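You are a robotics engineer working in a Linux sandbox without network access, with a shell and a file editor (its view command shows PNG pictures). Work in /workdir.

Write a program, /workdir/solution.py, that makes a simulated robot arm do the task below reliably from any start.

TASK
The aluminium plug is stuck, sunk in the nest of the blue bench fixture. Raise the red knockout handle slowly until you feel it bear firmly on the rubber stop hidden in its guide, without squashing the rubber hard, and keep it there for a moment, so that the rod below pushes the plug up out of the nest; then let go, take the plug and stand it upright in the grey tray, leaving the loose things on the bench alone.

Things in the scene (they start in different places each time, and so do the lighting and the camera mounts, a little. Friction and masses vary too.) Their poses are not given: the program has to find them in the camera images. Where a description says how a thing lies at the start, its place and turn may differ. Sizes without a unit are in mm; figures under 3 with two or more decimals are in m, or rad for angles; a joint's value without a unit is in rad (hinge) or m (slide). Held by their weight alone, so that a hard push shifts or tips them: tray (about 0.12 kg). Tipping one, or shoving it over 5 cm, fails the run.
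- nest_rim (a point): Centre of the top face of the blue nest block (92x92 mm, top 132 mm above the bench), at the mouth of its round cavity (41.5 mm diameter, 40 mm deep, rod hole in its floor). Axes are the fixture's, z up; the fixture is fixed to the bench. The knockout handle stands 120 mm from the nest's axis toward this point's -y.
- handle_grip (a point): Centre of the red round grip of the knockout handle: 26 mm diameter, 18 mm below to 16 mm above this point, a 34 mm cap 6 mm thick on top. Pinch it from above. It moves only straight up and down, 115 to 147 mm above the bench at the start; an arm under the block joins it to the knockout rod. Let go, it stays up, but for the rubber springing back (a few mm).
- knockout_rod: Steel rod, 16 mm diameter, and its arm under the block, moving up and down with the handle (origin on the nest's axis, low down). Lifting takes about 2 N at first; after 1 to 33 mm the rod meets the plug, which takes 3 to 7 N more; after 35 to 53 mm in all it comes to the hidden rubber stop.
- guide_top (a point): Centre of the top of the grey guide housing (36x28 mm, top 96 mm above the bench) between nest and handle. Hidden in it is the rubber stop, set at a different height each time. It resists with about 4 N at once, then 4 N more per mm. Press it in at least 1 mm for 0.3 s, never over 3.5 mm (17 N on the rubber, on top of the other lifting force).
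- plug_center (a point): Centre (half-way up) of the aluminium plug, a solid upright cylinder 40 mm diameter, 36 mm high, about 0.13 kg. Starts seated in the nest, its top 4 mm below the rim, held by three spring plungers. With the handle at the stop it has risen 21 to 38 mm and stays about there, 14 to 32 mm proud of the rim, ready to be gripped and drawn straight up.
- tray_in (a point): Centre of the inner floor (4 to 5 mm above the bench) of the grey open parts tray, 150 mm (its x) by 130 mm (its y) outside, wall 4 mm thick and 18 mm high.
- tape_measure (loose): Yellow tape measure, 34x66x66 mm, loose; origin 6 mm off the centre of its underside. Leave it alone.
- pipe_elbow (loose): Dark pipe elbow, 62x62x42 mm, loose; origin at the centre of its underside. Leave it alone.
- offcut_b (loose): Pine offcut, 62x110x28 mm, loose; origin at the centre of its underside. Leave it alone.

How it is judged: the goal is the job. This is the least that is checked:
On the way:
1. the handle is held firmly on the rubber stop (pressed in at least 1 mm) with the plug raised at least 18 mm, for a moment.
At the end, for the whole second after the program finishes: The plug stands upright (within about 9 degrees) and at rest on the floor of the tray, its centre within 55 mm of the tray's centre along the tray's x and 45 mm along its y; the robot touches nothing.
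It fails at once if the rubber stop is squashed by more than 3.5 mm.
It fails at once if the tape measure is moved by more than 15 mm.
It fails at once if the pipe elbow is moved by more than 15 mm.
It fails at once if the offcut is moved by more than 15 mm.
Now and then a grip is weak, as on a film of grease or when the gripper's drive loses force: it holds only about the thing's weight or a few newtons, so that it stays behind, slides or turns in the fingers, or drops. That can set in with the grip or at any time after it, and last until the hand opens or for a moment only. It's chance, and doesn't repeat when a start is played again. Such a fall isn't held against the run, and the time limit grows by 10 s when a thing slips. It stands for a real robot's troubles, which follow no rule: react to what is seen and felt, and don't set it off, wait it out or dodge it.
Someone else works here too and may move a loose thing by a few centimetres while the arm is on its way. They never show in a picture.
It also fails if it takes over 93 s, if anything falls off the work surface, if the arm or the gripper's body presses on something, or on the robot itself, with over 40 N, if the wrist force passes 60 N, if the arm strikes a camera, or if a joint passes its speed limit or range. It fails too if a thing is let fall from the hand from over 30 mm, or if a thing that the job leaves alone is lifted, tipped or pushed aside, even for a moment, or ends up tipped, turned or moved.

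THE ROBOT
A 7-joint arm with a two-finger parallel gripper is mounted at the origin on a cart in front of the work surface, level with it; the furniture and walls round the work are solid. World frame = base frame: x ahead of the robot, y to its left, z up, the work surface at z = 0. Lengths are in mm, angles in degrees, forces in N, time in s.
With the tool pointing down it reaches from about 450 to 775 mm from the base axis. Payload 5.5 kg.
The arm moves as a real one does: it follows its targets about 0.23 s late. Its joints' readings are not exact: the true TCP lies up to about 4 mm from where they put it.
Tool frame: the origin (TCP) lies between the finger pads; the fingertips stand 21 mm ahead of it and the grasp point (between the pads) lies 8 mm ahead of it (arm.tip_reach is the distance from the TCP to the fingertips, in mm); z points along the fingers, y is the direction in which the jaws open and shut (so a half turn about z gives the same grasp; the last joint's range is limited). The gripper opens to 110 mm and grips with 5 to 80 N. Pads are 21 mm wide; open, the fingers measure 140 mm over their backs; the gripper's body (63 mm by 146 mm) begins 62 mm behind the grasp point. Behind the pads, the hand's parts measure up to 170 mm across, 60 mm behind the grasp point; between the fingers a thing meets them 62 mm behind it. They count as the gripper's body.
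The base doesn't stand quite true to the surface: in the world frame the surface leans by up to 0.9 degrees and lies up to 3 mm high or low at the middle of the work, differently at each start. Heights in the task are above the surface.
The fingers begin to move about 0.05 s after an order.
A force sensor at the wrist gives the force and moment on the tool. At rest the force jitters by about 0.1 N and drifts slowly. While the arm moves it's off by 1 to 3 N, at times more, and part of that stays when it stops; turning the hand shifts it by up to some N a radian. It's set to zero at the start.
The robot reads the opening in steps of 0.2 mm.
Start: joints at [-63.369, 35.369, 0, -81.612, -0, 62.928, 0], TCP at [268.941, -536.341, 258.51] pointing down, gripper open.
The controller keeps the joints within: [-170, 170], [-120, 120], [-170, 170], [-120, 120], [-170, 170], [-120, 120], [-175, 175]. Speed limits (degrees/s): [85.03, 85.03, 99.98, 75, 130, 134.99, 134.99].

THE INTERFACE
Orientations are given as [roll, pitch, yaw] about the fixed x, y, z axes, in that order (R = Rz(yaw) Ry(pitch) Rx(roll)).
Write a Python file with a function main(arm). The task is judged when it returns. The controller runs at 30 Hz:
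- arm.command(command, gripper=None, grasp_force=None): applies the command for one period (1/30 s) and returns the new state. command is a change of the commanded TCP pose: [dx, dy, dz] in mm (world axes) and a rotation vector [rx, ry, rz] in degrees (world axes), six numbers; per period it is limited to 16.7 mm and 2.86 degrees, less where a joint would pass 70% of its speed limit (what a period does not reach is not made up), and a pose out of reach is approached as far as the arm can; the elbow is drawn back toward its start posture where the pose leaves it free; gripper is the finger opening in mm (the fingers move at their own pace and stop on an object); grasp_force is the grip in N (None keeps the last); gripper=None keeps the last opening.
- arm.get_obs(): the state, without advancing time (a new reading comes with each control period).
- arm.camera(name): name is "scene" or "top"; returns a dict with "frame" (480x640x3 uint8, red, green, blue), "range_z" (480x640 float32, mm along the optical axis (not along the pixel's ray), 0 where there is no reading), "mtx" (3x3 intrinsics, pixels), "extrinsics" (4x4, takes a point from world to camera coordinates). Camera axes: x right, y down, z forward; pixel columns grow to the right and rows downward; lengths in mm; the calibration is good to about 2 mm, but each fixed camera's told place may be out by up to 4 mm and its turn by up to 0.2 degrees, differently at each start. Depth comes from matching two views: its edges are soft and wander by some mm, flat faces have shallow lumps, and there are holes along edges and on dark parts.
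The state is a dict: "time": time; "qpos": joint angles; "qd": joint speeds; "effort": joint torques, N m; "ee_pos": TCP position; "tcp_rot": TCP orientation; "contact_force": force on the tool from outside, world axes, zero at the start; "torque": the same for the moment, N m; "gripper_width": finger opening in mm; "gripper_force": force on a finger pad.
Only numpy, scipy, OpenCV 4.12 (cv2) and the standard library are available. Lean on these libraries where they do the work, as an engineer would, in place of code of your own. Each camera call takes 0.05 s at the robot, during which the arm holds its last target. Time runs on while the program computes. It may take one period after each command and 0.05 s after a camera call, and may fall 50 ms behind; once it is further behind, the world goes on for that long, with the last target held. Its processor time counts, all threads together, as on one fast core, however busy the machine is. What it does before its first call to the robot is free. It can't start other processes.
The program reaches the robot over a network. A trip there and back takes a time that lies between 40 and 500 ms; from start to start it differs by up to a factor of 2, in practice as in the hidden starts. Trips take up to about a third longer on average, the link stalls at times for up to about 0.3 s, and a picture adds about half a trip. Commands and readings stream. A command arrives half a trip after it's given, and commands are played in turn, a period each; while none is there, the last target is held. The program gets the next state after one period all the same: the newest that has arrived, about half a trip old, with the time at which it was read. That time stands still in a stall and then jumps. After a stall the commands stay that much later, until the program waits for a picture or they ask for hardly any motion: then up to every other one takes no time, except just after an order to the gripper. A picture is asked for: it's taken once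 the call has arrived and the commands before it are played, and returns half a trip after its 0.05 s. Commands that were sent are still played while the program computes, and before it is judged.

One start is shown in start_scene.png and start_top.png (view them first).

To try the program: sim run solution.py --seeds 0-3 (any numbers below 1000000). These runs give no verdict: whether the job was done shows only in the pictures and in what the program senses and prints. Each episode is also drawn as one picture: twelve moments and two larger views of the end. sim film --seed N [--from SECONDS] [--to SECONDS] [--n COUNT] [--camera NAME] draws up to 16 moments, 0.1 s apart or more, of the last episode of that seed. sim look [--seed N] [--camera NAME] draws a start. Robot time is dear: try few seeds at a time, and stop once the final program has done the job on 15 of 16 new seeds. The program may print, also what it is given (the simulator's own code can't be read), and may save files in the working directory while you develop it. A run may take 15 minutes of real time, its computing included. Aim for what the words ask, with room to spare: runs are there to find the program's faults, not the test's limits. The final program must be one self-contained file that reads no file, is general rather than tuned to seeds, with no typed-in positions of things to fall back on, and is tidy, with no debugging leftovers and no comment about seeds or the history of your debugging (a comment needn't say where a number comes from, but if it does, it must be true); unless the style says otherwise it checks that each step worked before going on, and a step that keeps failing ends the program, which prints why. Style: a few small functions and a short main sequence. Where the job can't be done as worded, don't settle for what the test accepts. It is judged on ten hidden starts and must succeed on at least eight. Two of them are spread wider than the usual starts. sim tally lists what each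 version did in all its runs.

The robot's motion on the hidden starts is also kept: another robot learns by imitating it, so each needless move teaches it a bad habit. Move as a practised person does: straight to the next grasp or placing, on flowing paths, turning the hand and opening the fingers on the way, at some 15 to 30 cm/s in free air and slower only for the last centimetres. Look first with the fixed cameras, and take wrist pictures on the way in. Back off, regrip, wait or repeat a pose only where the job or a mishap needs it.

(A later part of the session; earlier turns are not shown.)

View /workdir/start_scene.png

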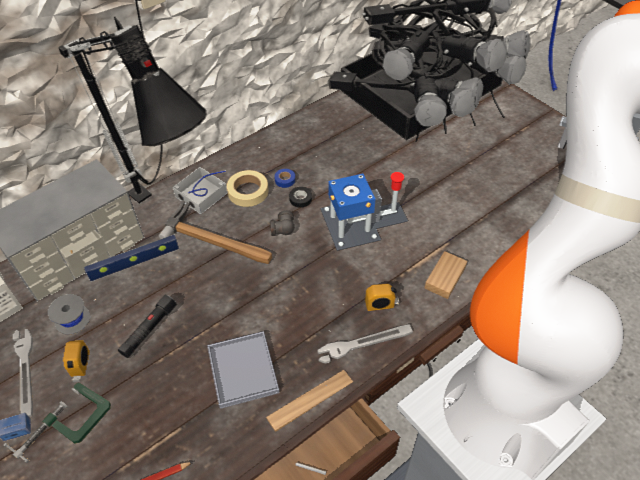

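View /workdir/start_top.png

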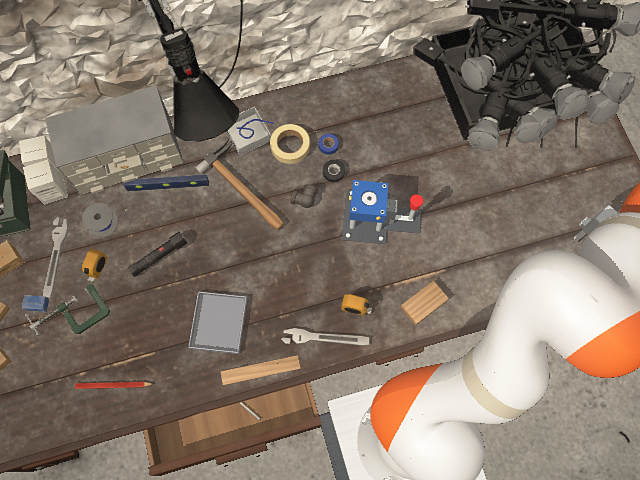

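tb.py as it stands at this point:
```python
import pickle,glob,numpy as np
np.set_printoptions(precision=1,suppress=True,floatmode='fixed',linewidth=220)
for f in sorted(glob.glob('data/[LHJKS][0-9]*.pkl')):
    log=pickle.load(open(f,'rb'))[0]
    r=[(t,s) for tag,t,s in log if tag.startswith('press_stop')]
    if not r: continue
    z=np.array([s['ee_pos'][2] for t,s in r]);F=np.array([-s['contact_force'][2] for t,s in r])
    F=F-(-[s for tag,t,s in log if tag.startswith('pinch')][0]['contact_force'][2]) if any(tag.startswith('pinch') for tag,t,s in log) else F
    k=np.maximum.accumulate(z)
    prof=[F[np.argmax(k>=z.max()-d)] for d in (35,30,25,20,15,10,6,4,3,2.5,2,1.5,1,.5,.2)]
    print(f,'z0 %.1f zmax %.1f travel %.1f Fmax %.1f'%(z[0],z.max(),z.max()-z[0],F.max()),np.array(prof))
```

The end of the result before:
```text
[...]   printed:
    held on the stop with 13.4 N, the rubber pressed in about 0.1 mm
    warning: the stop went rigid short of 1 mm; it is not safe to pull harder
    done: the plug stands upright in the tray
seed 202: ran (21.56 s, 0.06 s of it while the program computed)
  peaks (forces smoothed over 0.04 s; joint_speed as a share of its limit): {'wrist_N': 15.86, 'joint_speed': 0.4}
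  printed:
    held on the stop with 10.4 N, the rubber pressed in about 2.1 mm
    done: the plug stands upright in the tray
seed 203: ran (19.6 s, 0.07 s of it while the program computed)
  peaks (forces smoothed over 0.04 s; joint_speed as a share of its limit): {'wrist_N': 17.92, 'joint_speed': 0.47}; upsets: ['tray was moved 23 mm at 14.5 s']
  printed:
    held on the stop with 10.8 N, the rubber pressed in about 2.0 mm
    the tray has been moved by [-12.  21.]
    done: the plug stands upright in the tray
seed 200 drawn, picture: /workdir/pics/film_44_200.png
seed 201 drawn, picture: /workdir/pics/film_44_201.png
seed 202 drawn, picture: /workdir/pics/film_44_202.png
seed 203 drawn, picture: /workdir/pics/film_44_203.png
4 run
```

```bash
cd /workdir && cat > tb.py <<'E'
import pickle,glob,numpy as np,cv2
from scipy import ndimage
img=np.full((1500,1500,3),255,np.uint8);n=0
for f in sorted(glob.glob('data/[LHJS][0-9]*.pkl')):
    log=pickle.load(open(f,'rb'))[0]
    r=[(t,s) for tag,t,s in log if tag.startswith('press_stop')]
    if not r: continue
    z=np.array([s['ee_pos'][2] for t,s in r]);F=np.array([-s['contact_force'][2] for t,s in r])
    F=F+[s for tag,t,s in log if tag.startswith('pinch')][0]['contact_force'][2]
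    Fm=ndimage.median_filter(F,5)
    i=np.argmax((Fm>3.6)&(z>z[0]+1)); j=np.argmax((Fm>6.8)&(z>z[i]+10))
    print(f,'start %.1f met %.1f (gap %.1f) touch %.1f rise %.1f total %.1f past %.1f'%(z[0],z[i],z[i]-z[0],z[j],z[j]-z[i],z[j]-z[0],z.max()-z[j]))
    ox,oy=(n%3)*500,(n//3)*185+180;n+=1
    pts=np.c_[ox+(z-z[i]+3)*11,oy-F*9].astype(np.int32)
    for k in range(0,41,5): cv2.line(img,(ox+(k+3)*11,oy),(ox+(k+3)*11,oy-160),(220,220,220) if k!=25 else (120,120,255))
    cv2.line(img,(ox,oy),(ox+490,oy),(0,0,0))
    cv2.polylines(img,[pts[z>z[i]-3]],False,(200,0,0));cv2.putText(img,f[5:9],(ox+10,oy-140),0,.5,(0,0,0))
cv2.imwrite('o.png',img)
E
python3 tb.py
```

View /workdir/o.png

View /workdir/pics/film_44_201.png

```text
data/H449.pkl start 128.7 met 153.1 (gap 24.3) touch 177.7 rise 24.7 total 49.0 past 1.3
data/H477.pkl start 136.6 met 147.8 (gap 11.2) touch 179.7 rise 31.9 total 43.1 past 1.9
data/H481.pkl start 131.4 met 149.8 (gap 18.3) touch 171.3 rise 21.5 total 39.9 past 2.2
data/H532.pkl start 127.1 met 147.8 (gap 20.7) touch 173.1 rise 25.3 total 46.0 past 1.1
data/J460.pkl start 133.2 met 146.5 (gap 13.2) touch 176.2 rise 29.7 total 42.9 past 2.7
data/J532.pkl start 127.1 met 147.8 (gap 20.7) touch 173.0 rise 25.2 total 45.9 past 0.6
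data/L429.pkl start 120.0 met 147.6 (gap 27.6) touch 170.4 rise 22.9 total 50.4 past 2.6
data/L492.pkl start 126.9 met 144.8 (gap 17.9) touch 176.4 rise 31.6 total 49.5 past 2.7
data/L499.pkl start 134.6 met 147.7 (gap 13.1) touch 177.2 rise 29.5 total 42.6 past 2.8
data/L507.pkl start 136.1 met 151.4 (gap 15.3) touch 175.7 rise 24.3 total 39.6 past 1.6
data/L510.pkl start 139.6 met 146.9 (gap 7.4) touch 175.6 rise 28.6 total 36.0 past 2.8
data/L518.pkl start 141.2 met 152.8 (gap 11.6) touch 184.6 rise 31.8 total 43.4 past 2.8
data/L533.pkl start 129.8 met 150.6 (gap 20.9) touch 172.3 rise 21.6 total 42.5 past 2.7
data/L538.pkl start 135.7 met 151.8 (gap 16.1) touch 178.2 rise 26.4 total 42.4 past 9.5
data/L570.pkl start 143.7 met 150.7 (gap 7.0) touch 181.8 rise 31.2 total 38.2 past 2.0
data/L571.pkl start 135.3 met 149.5 (gap 14.2) touch 178.2 rise 28.7 total 42.9 past 2.6
data/L572.pkl start 127.1 met 145.7 (gap 18.7) touch 168.1 rise 22.4 total 41.1 past 2.7
data/L577.pkl start 128.3 met 145.3 (gap 16.9) touch 165.5 rise 20.2 total 37.1 past 2.6
data/L619.pkl start 135.3 met 148.1 (gap 12.8) touch 175.0 rise 26.9 total 39.7 past 2.5
data/L624.pkl start 131.2 met 149.6 (gap 18.4) touch 183.3 rise 33.7 total 52.0 past 2.5
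data/S570.pkl start 132.0 met 150.6 (gap 18.6) touch 174.4 rise 23.8 total 42.4 past 2.5
```

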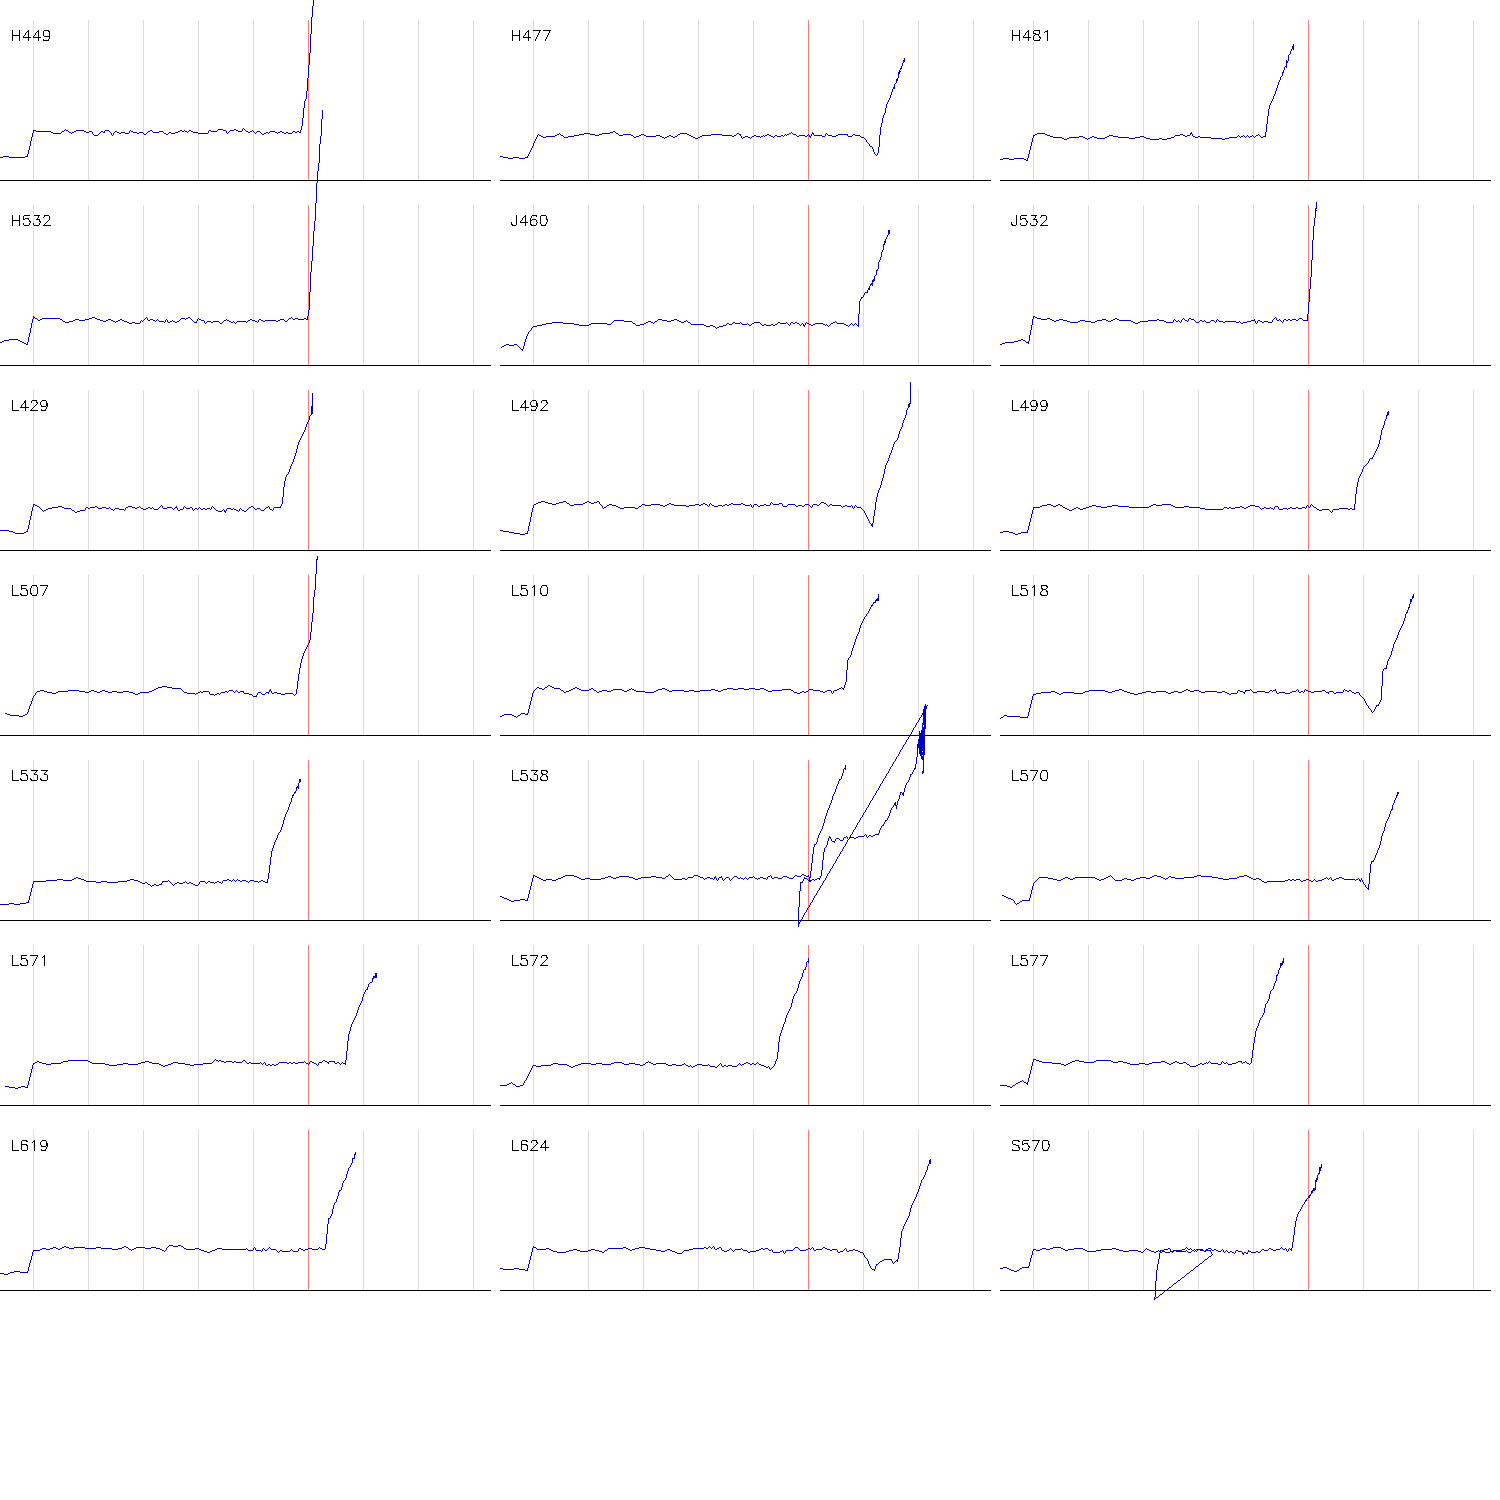

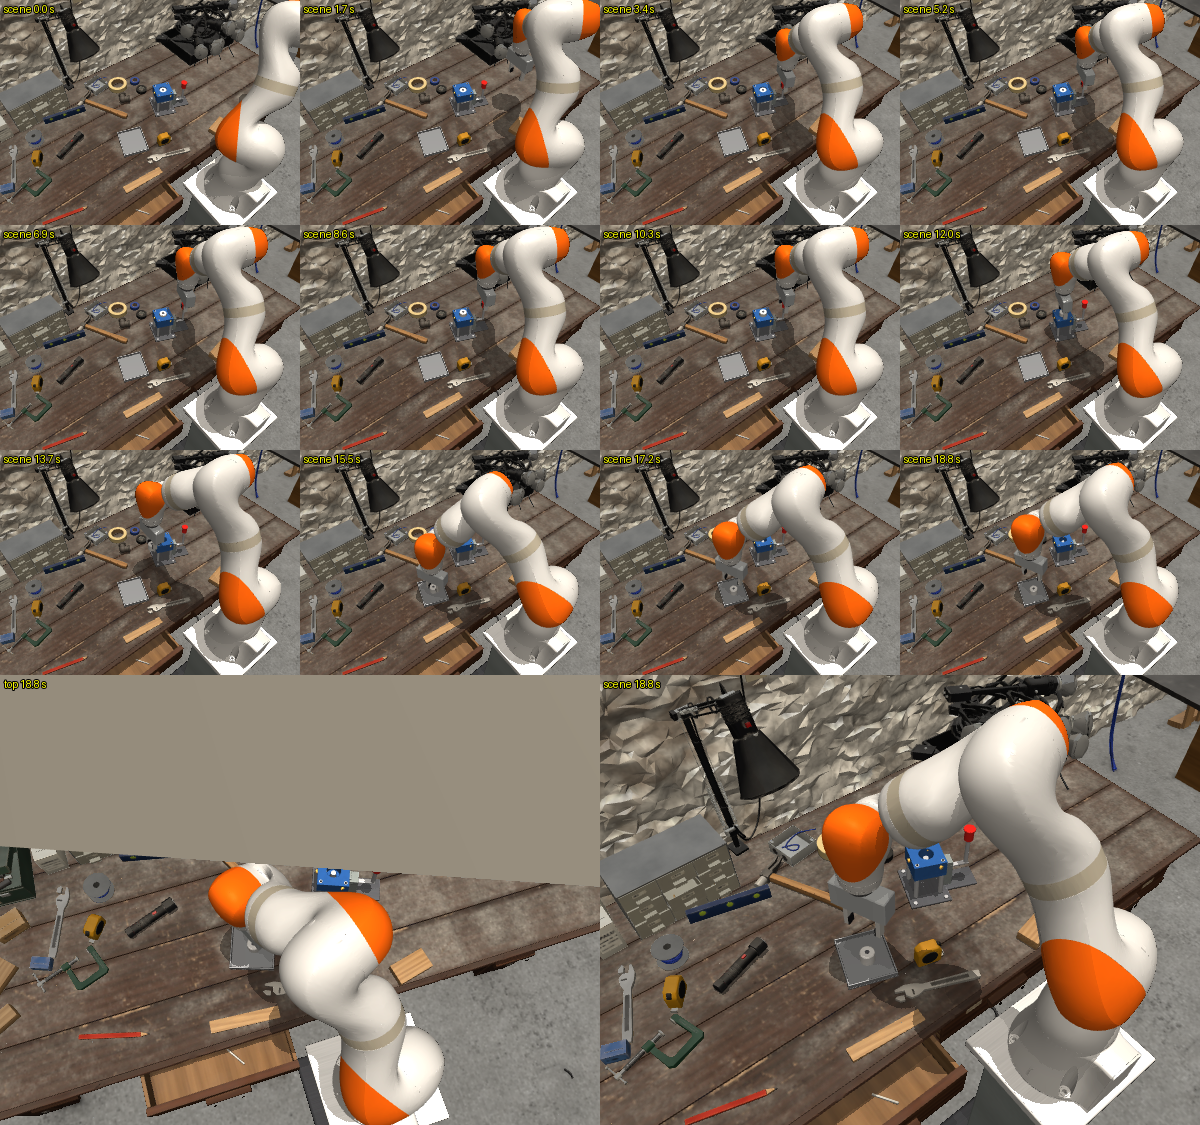

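```bash
cd /workdir && cat > t_empty.py <<'E'

def probe(hand, rest, limit, far):
    z0=hand.pos[2]; out=[]
    for i in range(400):
        pull=(rest-hand.force)@hand.up
        out.append((hand.pos[2],pull))
        if pull>limit or hand.pos[2]-z0>far: break
        hand.step(hand.up*0.07+hand.give_way(rest))
    print(' '.join('%.1f:%.1f'%o for o in out[::4]))
def _main(arm):
    scene = Scene(arm); hand = Hand(arm, scene.up); up=hand.up
    knock_out(hand, scene)
    at=hand.target.copy(); yaw=hand.angles[2]; print('at',at,hand.pos)
    take_plug(hand, scene.at(scene.nest, RIM + TIP + 6.5)); put_in_tray(hand, scene)
    hand.glide([(hand.target+up*60,200),(at+up*80,200,0,yaw),(at-up*3,80)],gripper=OPEN); hand.settle()
    rest=hand.force; print(hand.pinch(24,36))
    hand.glide([(hand.target-up*5,20)]); hand.settle(2)
    probe(hand,rest,13,25)
    hand.release()
E
cat solution.py wrap.py t_empty.py > dev.py && sim run dev.py --seeds 201
python3 - <<'E'
import pickle,cv2,numpy as np,glob
ims=[]
for f in sorted(glob.glob('data/[LHJS][0-9]*.pkl')):
    sh=pickle.load(open(f,'rb'))[1]
    im=cv2.resize(sh[1][2]['frame'][...,::-1],(240,180)); cv2.putText(im,f[5:9],(5,20),0,.6,(0,255,255),2); ims.append(im)
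while len(ims)%6: ims.append(ims[0]*0)
cv2.imwrite('o.png',np.vstack([np.hstack(ims[i:i+6]) for i in range(0,len(ims),6)]))
E
```

View /workdir/o.png

```text
seed 201: ran (27.35 s)
  peaks (forces smoothed over 0.04 s; joint_speed as a share of its limit): {'wrist_N': 20.66, 'joint_speed': 0.41}
  printed:
    held on the stop with 12.7 N, the rubber pressed in about 0.1 mm
    warning: the stop went rigid short of 1 mm; it is not safe to pull harder
    at [ 539.10602161 -176.01319528  174.23759651] [ 539.0886118  -176.00808898  174.22046805]
    True
    168.1:-2.4 167.0:-2.2 166.6:-2.2 166.7:-1.0 166.8:1.8 167.0:1.9 167.3:1.8 167.6:1.7 167.9:2.0 168.2:1.9 168.4:2.0 168.7:2.0 169.0:2.1 169.3:2.2 169.5:2.2 169.8:2.1 170.1:2.1 170.4:1.8 170.7:2.0 170.9:2.1 171.2:2.1 171.5:3.3 171.7:6.0 171.9:9.0 172.1:12.4
    /workdir/data/L539.pkl
seed 201 drawn, picture: /workdir/pics/film_45_201.png
1 run
```

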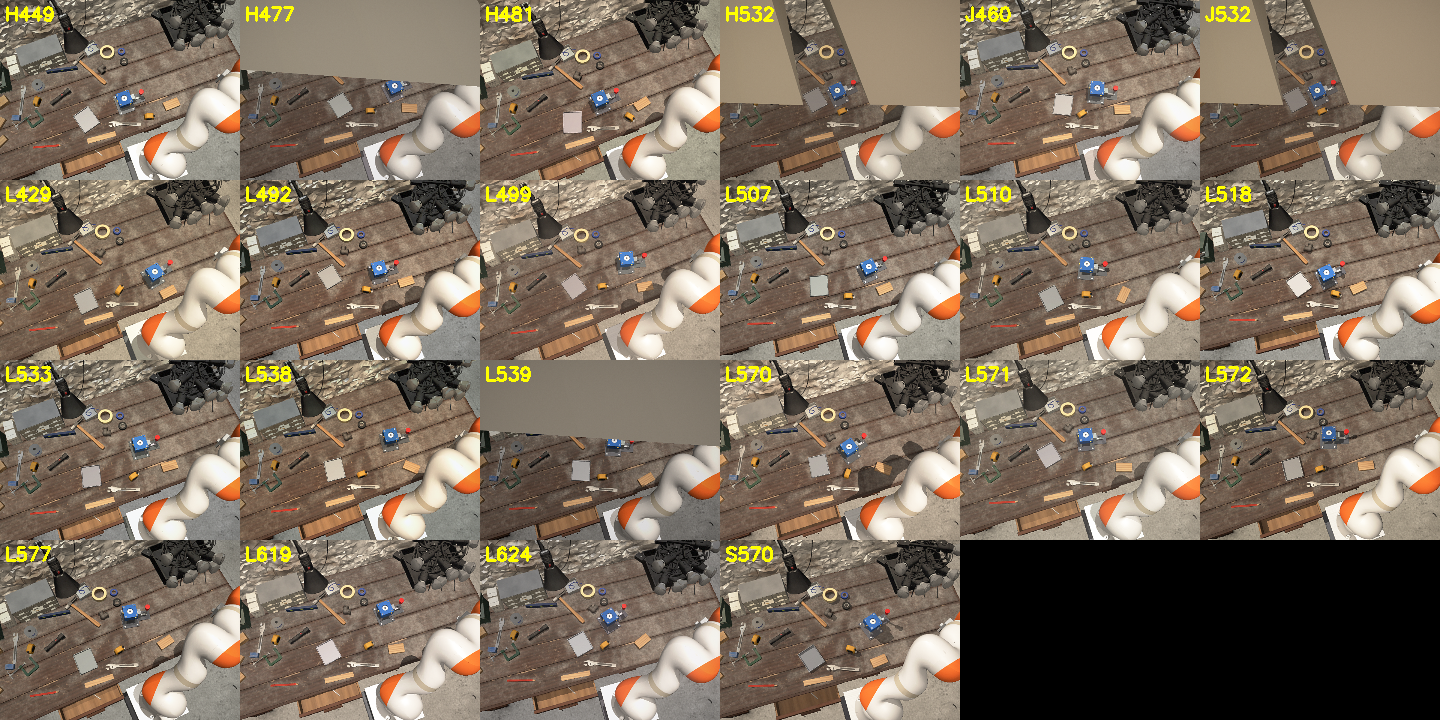

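```bash
cd /workdir && sim run solution.py --seeds 204-209
```

```text
seed 204: ran (19.39 s)
  peaks (forces smoothed over 0.04 s; joint_speed as a share of its limit): {'wrist_N': 21.57, 'joint_speed': 0.38}
  printed:
    held on the stop with 10.4 N, the rubber pressed in about 2.1 mm
    done: the plug stands upright in the tray
seed 205: ran (19.93 s)
  peaks (forces smoothed over 0.04 s; joint_speed as a share of its limit): {'wrist_N': 17.94, 'joint_speed': 0.43}; upsets: ['tray was moved 21 mm at 13.1 s']
  printed:
    held on the stop with 10.9 N, the rubber pressed in about 2.1 mm
    the tray has been moved by [  0. -21.]
    done: the plug stands upright in the tray
seed 206: ran (18.92 s)
  peaks (forces smoothed over 0.04 s; joint_speed as a share of its limit): {'wrist_N': 22.4, 'joint_speed': 0.43}; upsets: ['tray was moved 22 mm at 13.9 s']
  printed:
    held on the stop with 16.4 N, the rubber pressed in about 1.2 mm
    the tray has been moved by [-9. 21.]
    done: the plug stands upright in the tray
seed 207: ran (22.92 s)
  peaks (forces smoothed over 0.04 s; joint_speed as a share of its limit): {'wrist_N': 18.81, 'joint_speed': 0.32}; upsets: ['tray was moved 16 mm at 17.4 s']
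  printed:
    held on the stop with 10.4 N, the rubber pressed in about 2.0 mm
    the tray has been moved by [18.  0.]
    done: the plug stands upright in the tray
seed 208: ran (22.12 s)
  peaks (forces smoothed over 0.04 s; joint_speed as a share of its limit): {'wrist_N': 15.07, 'joint_speed': 0.33}
  printed:
    held on the stop with 10.6 N, the rubber pressed in about 2.1 mm
    done: the plug stands upright in the tray
seed 209: ran (21.0 s)
  peaks (forces smoothed over 0.04 s; joint_speed as a share of its limit): {'wrist_N': 20.49, 'joint_speed': 0.44}
  printed:
    held on the stop with 11.3 N, the rubber pressed in about 2.1 mm
    done: the plug stands upright in the tray
seed 204 drawn, picture: /workdir/pics/film_51_204.png
seed 205 drawn, picture: /workdir/pics/film_51_205.png
seed 206 drawn, picture: /workdir/pics/film_51_206.png
seed 207 drawn, picture: /workdir/pics/film_51_207.png
seed 208 drawn, picture: /workdir/pics/film_51_208.png
seed 209 drawn, picture: /workdir/pics/film_51_209.png
6 run
```

```bash
cd /workdir && sim run solution.py --seeds 210-215
```

```text
seed 210: ran (21.9 s)
  peaks (forces smoothed over 0.04 s; joint_speed as a share of its limit): {'wrist_N': 21.59, 'joint_speed': 0.33}; upsets: ['tray was moved 23 mm at 16.6 s']
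  printed:
    held on the stop with 9.9 N, the rubber pressed in about 2.3 mm
    the tray has been moved by [-18.  -9.]
    done: the plug stands upright in the tray
seed 211: ran (22.76 s)
  peaks (forces smoothed over 0.04 s; joint_speed as a share of its limit): {'wrist_N': 21.98, 'joint_speed': 0.32}; upsets: ['tray was moved 22 mm at 17.6 s']
  printed:
    held on the stop with 10.3 N, the rubber pressed in about 2.0 mm
    the tray has been moved by [21.  9.]
    done: the plug stands upright in the tray
seed 212: ran (22.65 s)
  peaks (forces smoothed over 0.04 s; joint_speed as a share of its limit): {'wrist_N': 21.36, 'joint_speed': 0.32}
  printed:
    held on the stop with 10.5 N, the rubber pressed in about 2.0 mm
    done: the plug stands upright in the tray
seed 213: ran (21.33 s, 0.05 s of it while the program computed)
  peaks (forces smoothed over 0.04 s; joint_speed as a share of its limit): {'wrist_N': 17.45, 'joint_speed': 0.34}
  printed:
    held on the stop with 10.6 N, the rubber pressed in about 2.0 mm
    done: the plug stands upright in the tray
seed 214: ran (21.64 s)
  peaks (forces smoothed over 0.04 s; joint_speed as a share of its limit): {'wrist_N': 21.47, 'joint_speed': 0.32}; upsets: ['tray was moved 24 mm at 16.1 s']
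  printed:
    held on the stop with 10.2 N, the rubber pressed in about 2.0 mm
    the tray has been moved by [ 12. -18.]
    done: the plug stands upright in the tray
seed 215: ran (20.27 s)
  peaks (forces smoothed over 0.04 s; joint_speed as a share of its limit): {'wrist_N': 19.71, 'joint_speed': 0.36}; upsets: ['tray was moved 25 mm at 15.4 s']
  printed:
    held on the stop with 10.7 N, the rubber pressed in about 2.1 mm
    the tray has been moved by [-15.  18.]
    done: the plug stands upright in the tray
seed 210 drawn, picture: /workdir/pics/film_57_210.png
seed 211 drawn, picture: /workdir/pics/film_57_211.png
seed 212 drawn, picture: /workdir/pics/film_57_212.png
seed 213 drawn, picture: /workdir/pics/film_57_213.png
seed 214 drawn, picture: /workdir/pics/film_57_214.png
seed 215 drawn, picture: /workdir/pics/film_57_215.png
6 run
```

```bash
cd /workdir && sim tally | tail -6; ls pics | grep -E '_2[01][0-9]'; python3 - <<'E'
import cv2,glob,numpy as np
ims=[]
for s in range(200,216):
    f=sorted(glob.glob(f'pics/film_*_{s}.png'))[0]
    im=cv2.imread(f)[675:,600:][150:400,130:480]
    im=cv2.resize(im,(420,300),interpolation=cv2.INTER_CUBIC); cv2.putText(im,str(s),(5,22),0,.7,(0,255,255),2); ims.append(im)
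cv2.imwrite('o.png',np.vstack([np.hstack(ims[i:i+4]) for i in range(0,16,4)]))
E
```

View /workdir/o.png

```text
version 18, grab.py: 4 runs, on seeds 113,117,130,146; peak wrist force 0 N, highest fall 0 mm, largest shift of a thing to be left alone 0 mm
version 19, dev.py: 4 runs, on seeds 105,113,143,147; peak wrist force 30 N, highest fall 1 mm, largest shift of a thing to be left alone 0 mm
version 20, dev.py: 1 runs, on seeds 143; peak wrist force 22 N, highest fall 0 mm, largest shift of a thing to be left alone 0 mm
version 21, dev.py: 2 runs, on seeds 15,143; peak wrist force 22 N, highest fall 0 mm, largest shift of a thing to be left alone 0 mm
version 22, solution.py as it stands: 16 runs, on seeds 200-215; peak wrist force 22 N, highest fall 1 mm, largest shift of a thing to be left alone 0 mm
version 23, dev.py: 1 runs, on seeds 201; peak wrist force 21 N, highest fall 0 mm, largest shift of a thing to be left alone 0 mm
film_44_200.png
film_44_201.png
film_44_202.png
film_44_203.png
film_45_201.png
film_51_204.png
film_51_205.png
film_51_206.png
film_51_207.png
film_51_208.png
film_51_209.png
film_57_210.png
film_57_211.png
film_57_212.png
film_57_213.png
film_57_214.png
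film_57_215.png
```

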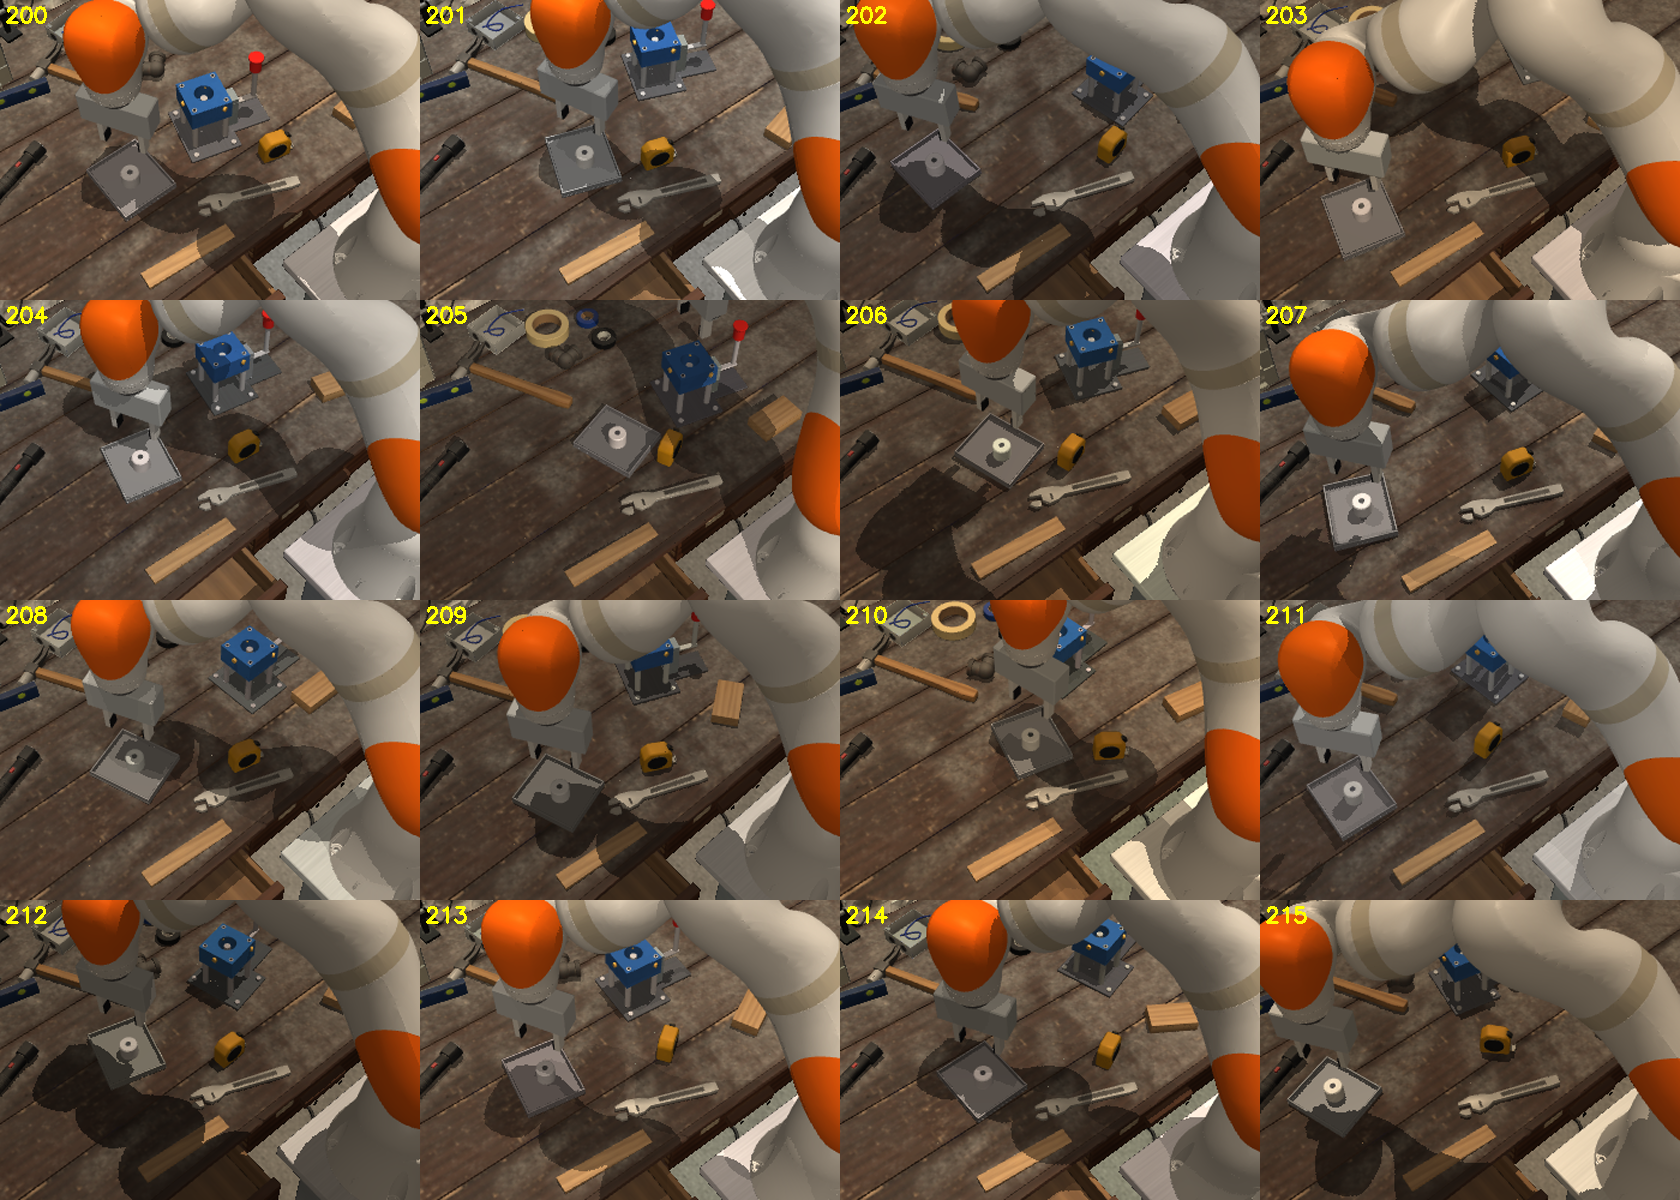

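View /workdir/pics/film_51_205.png

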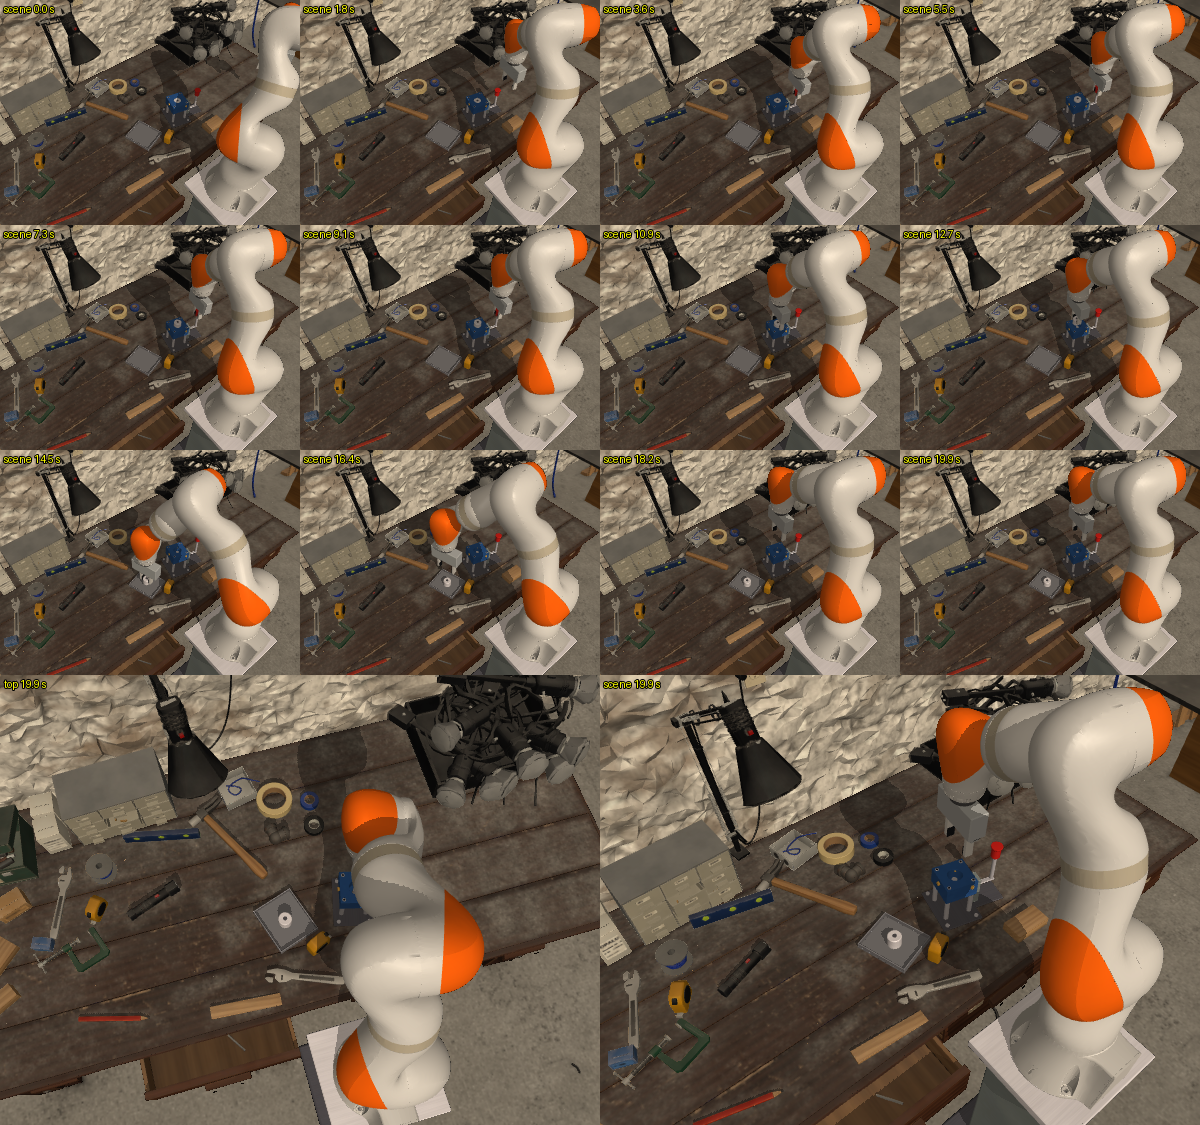

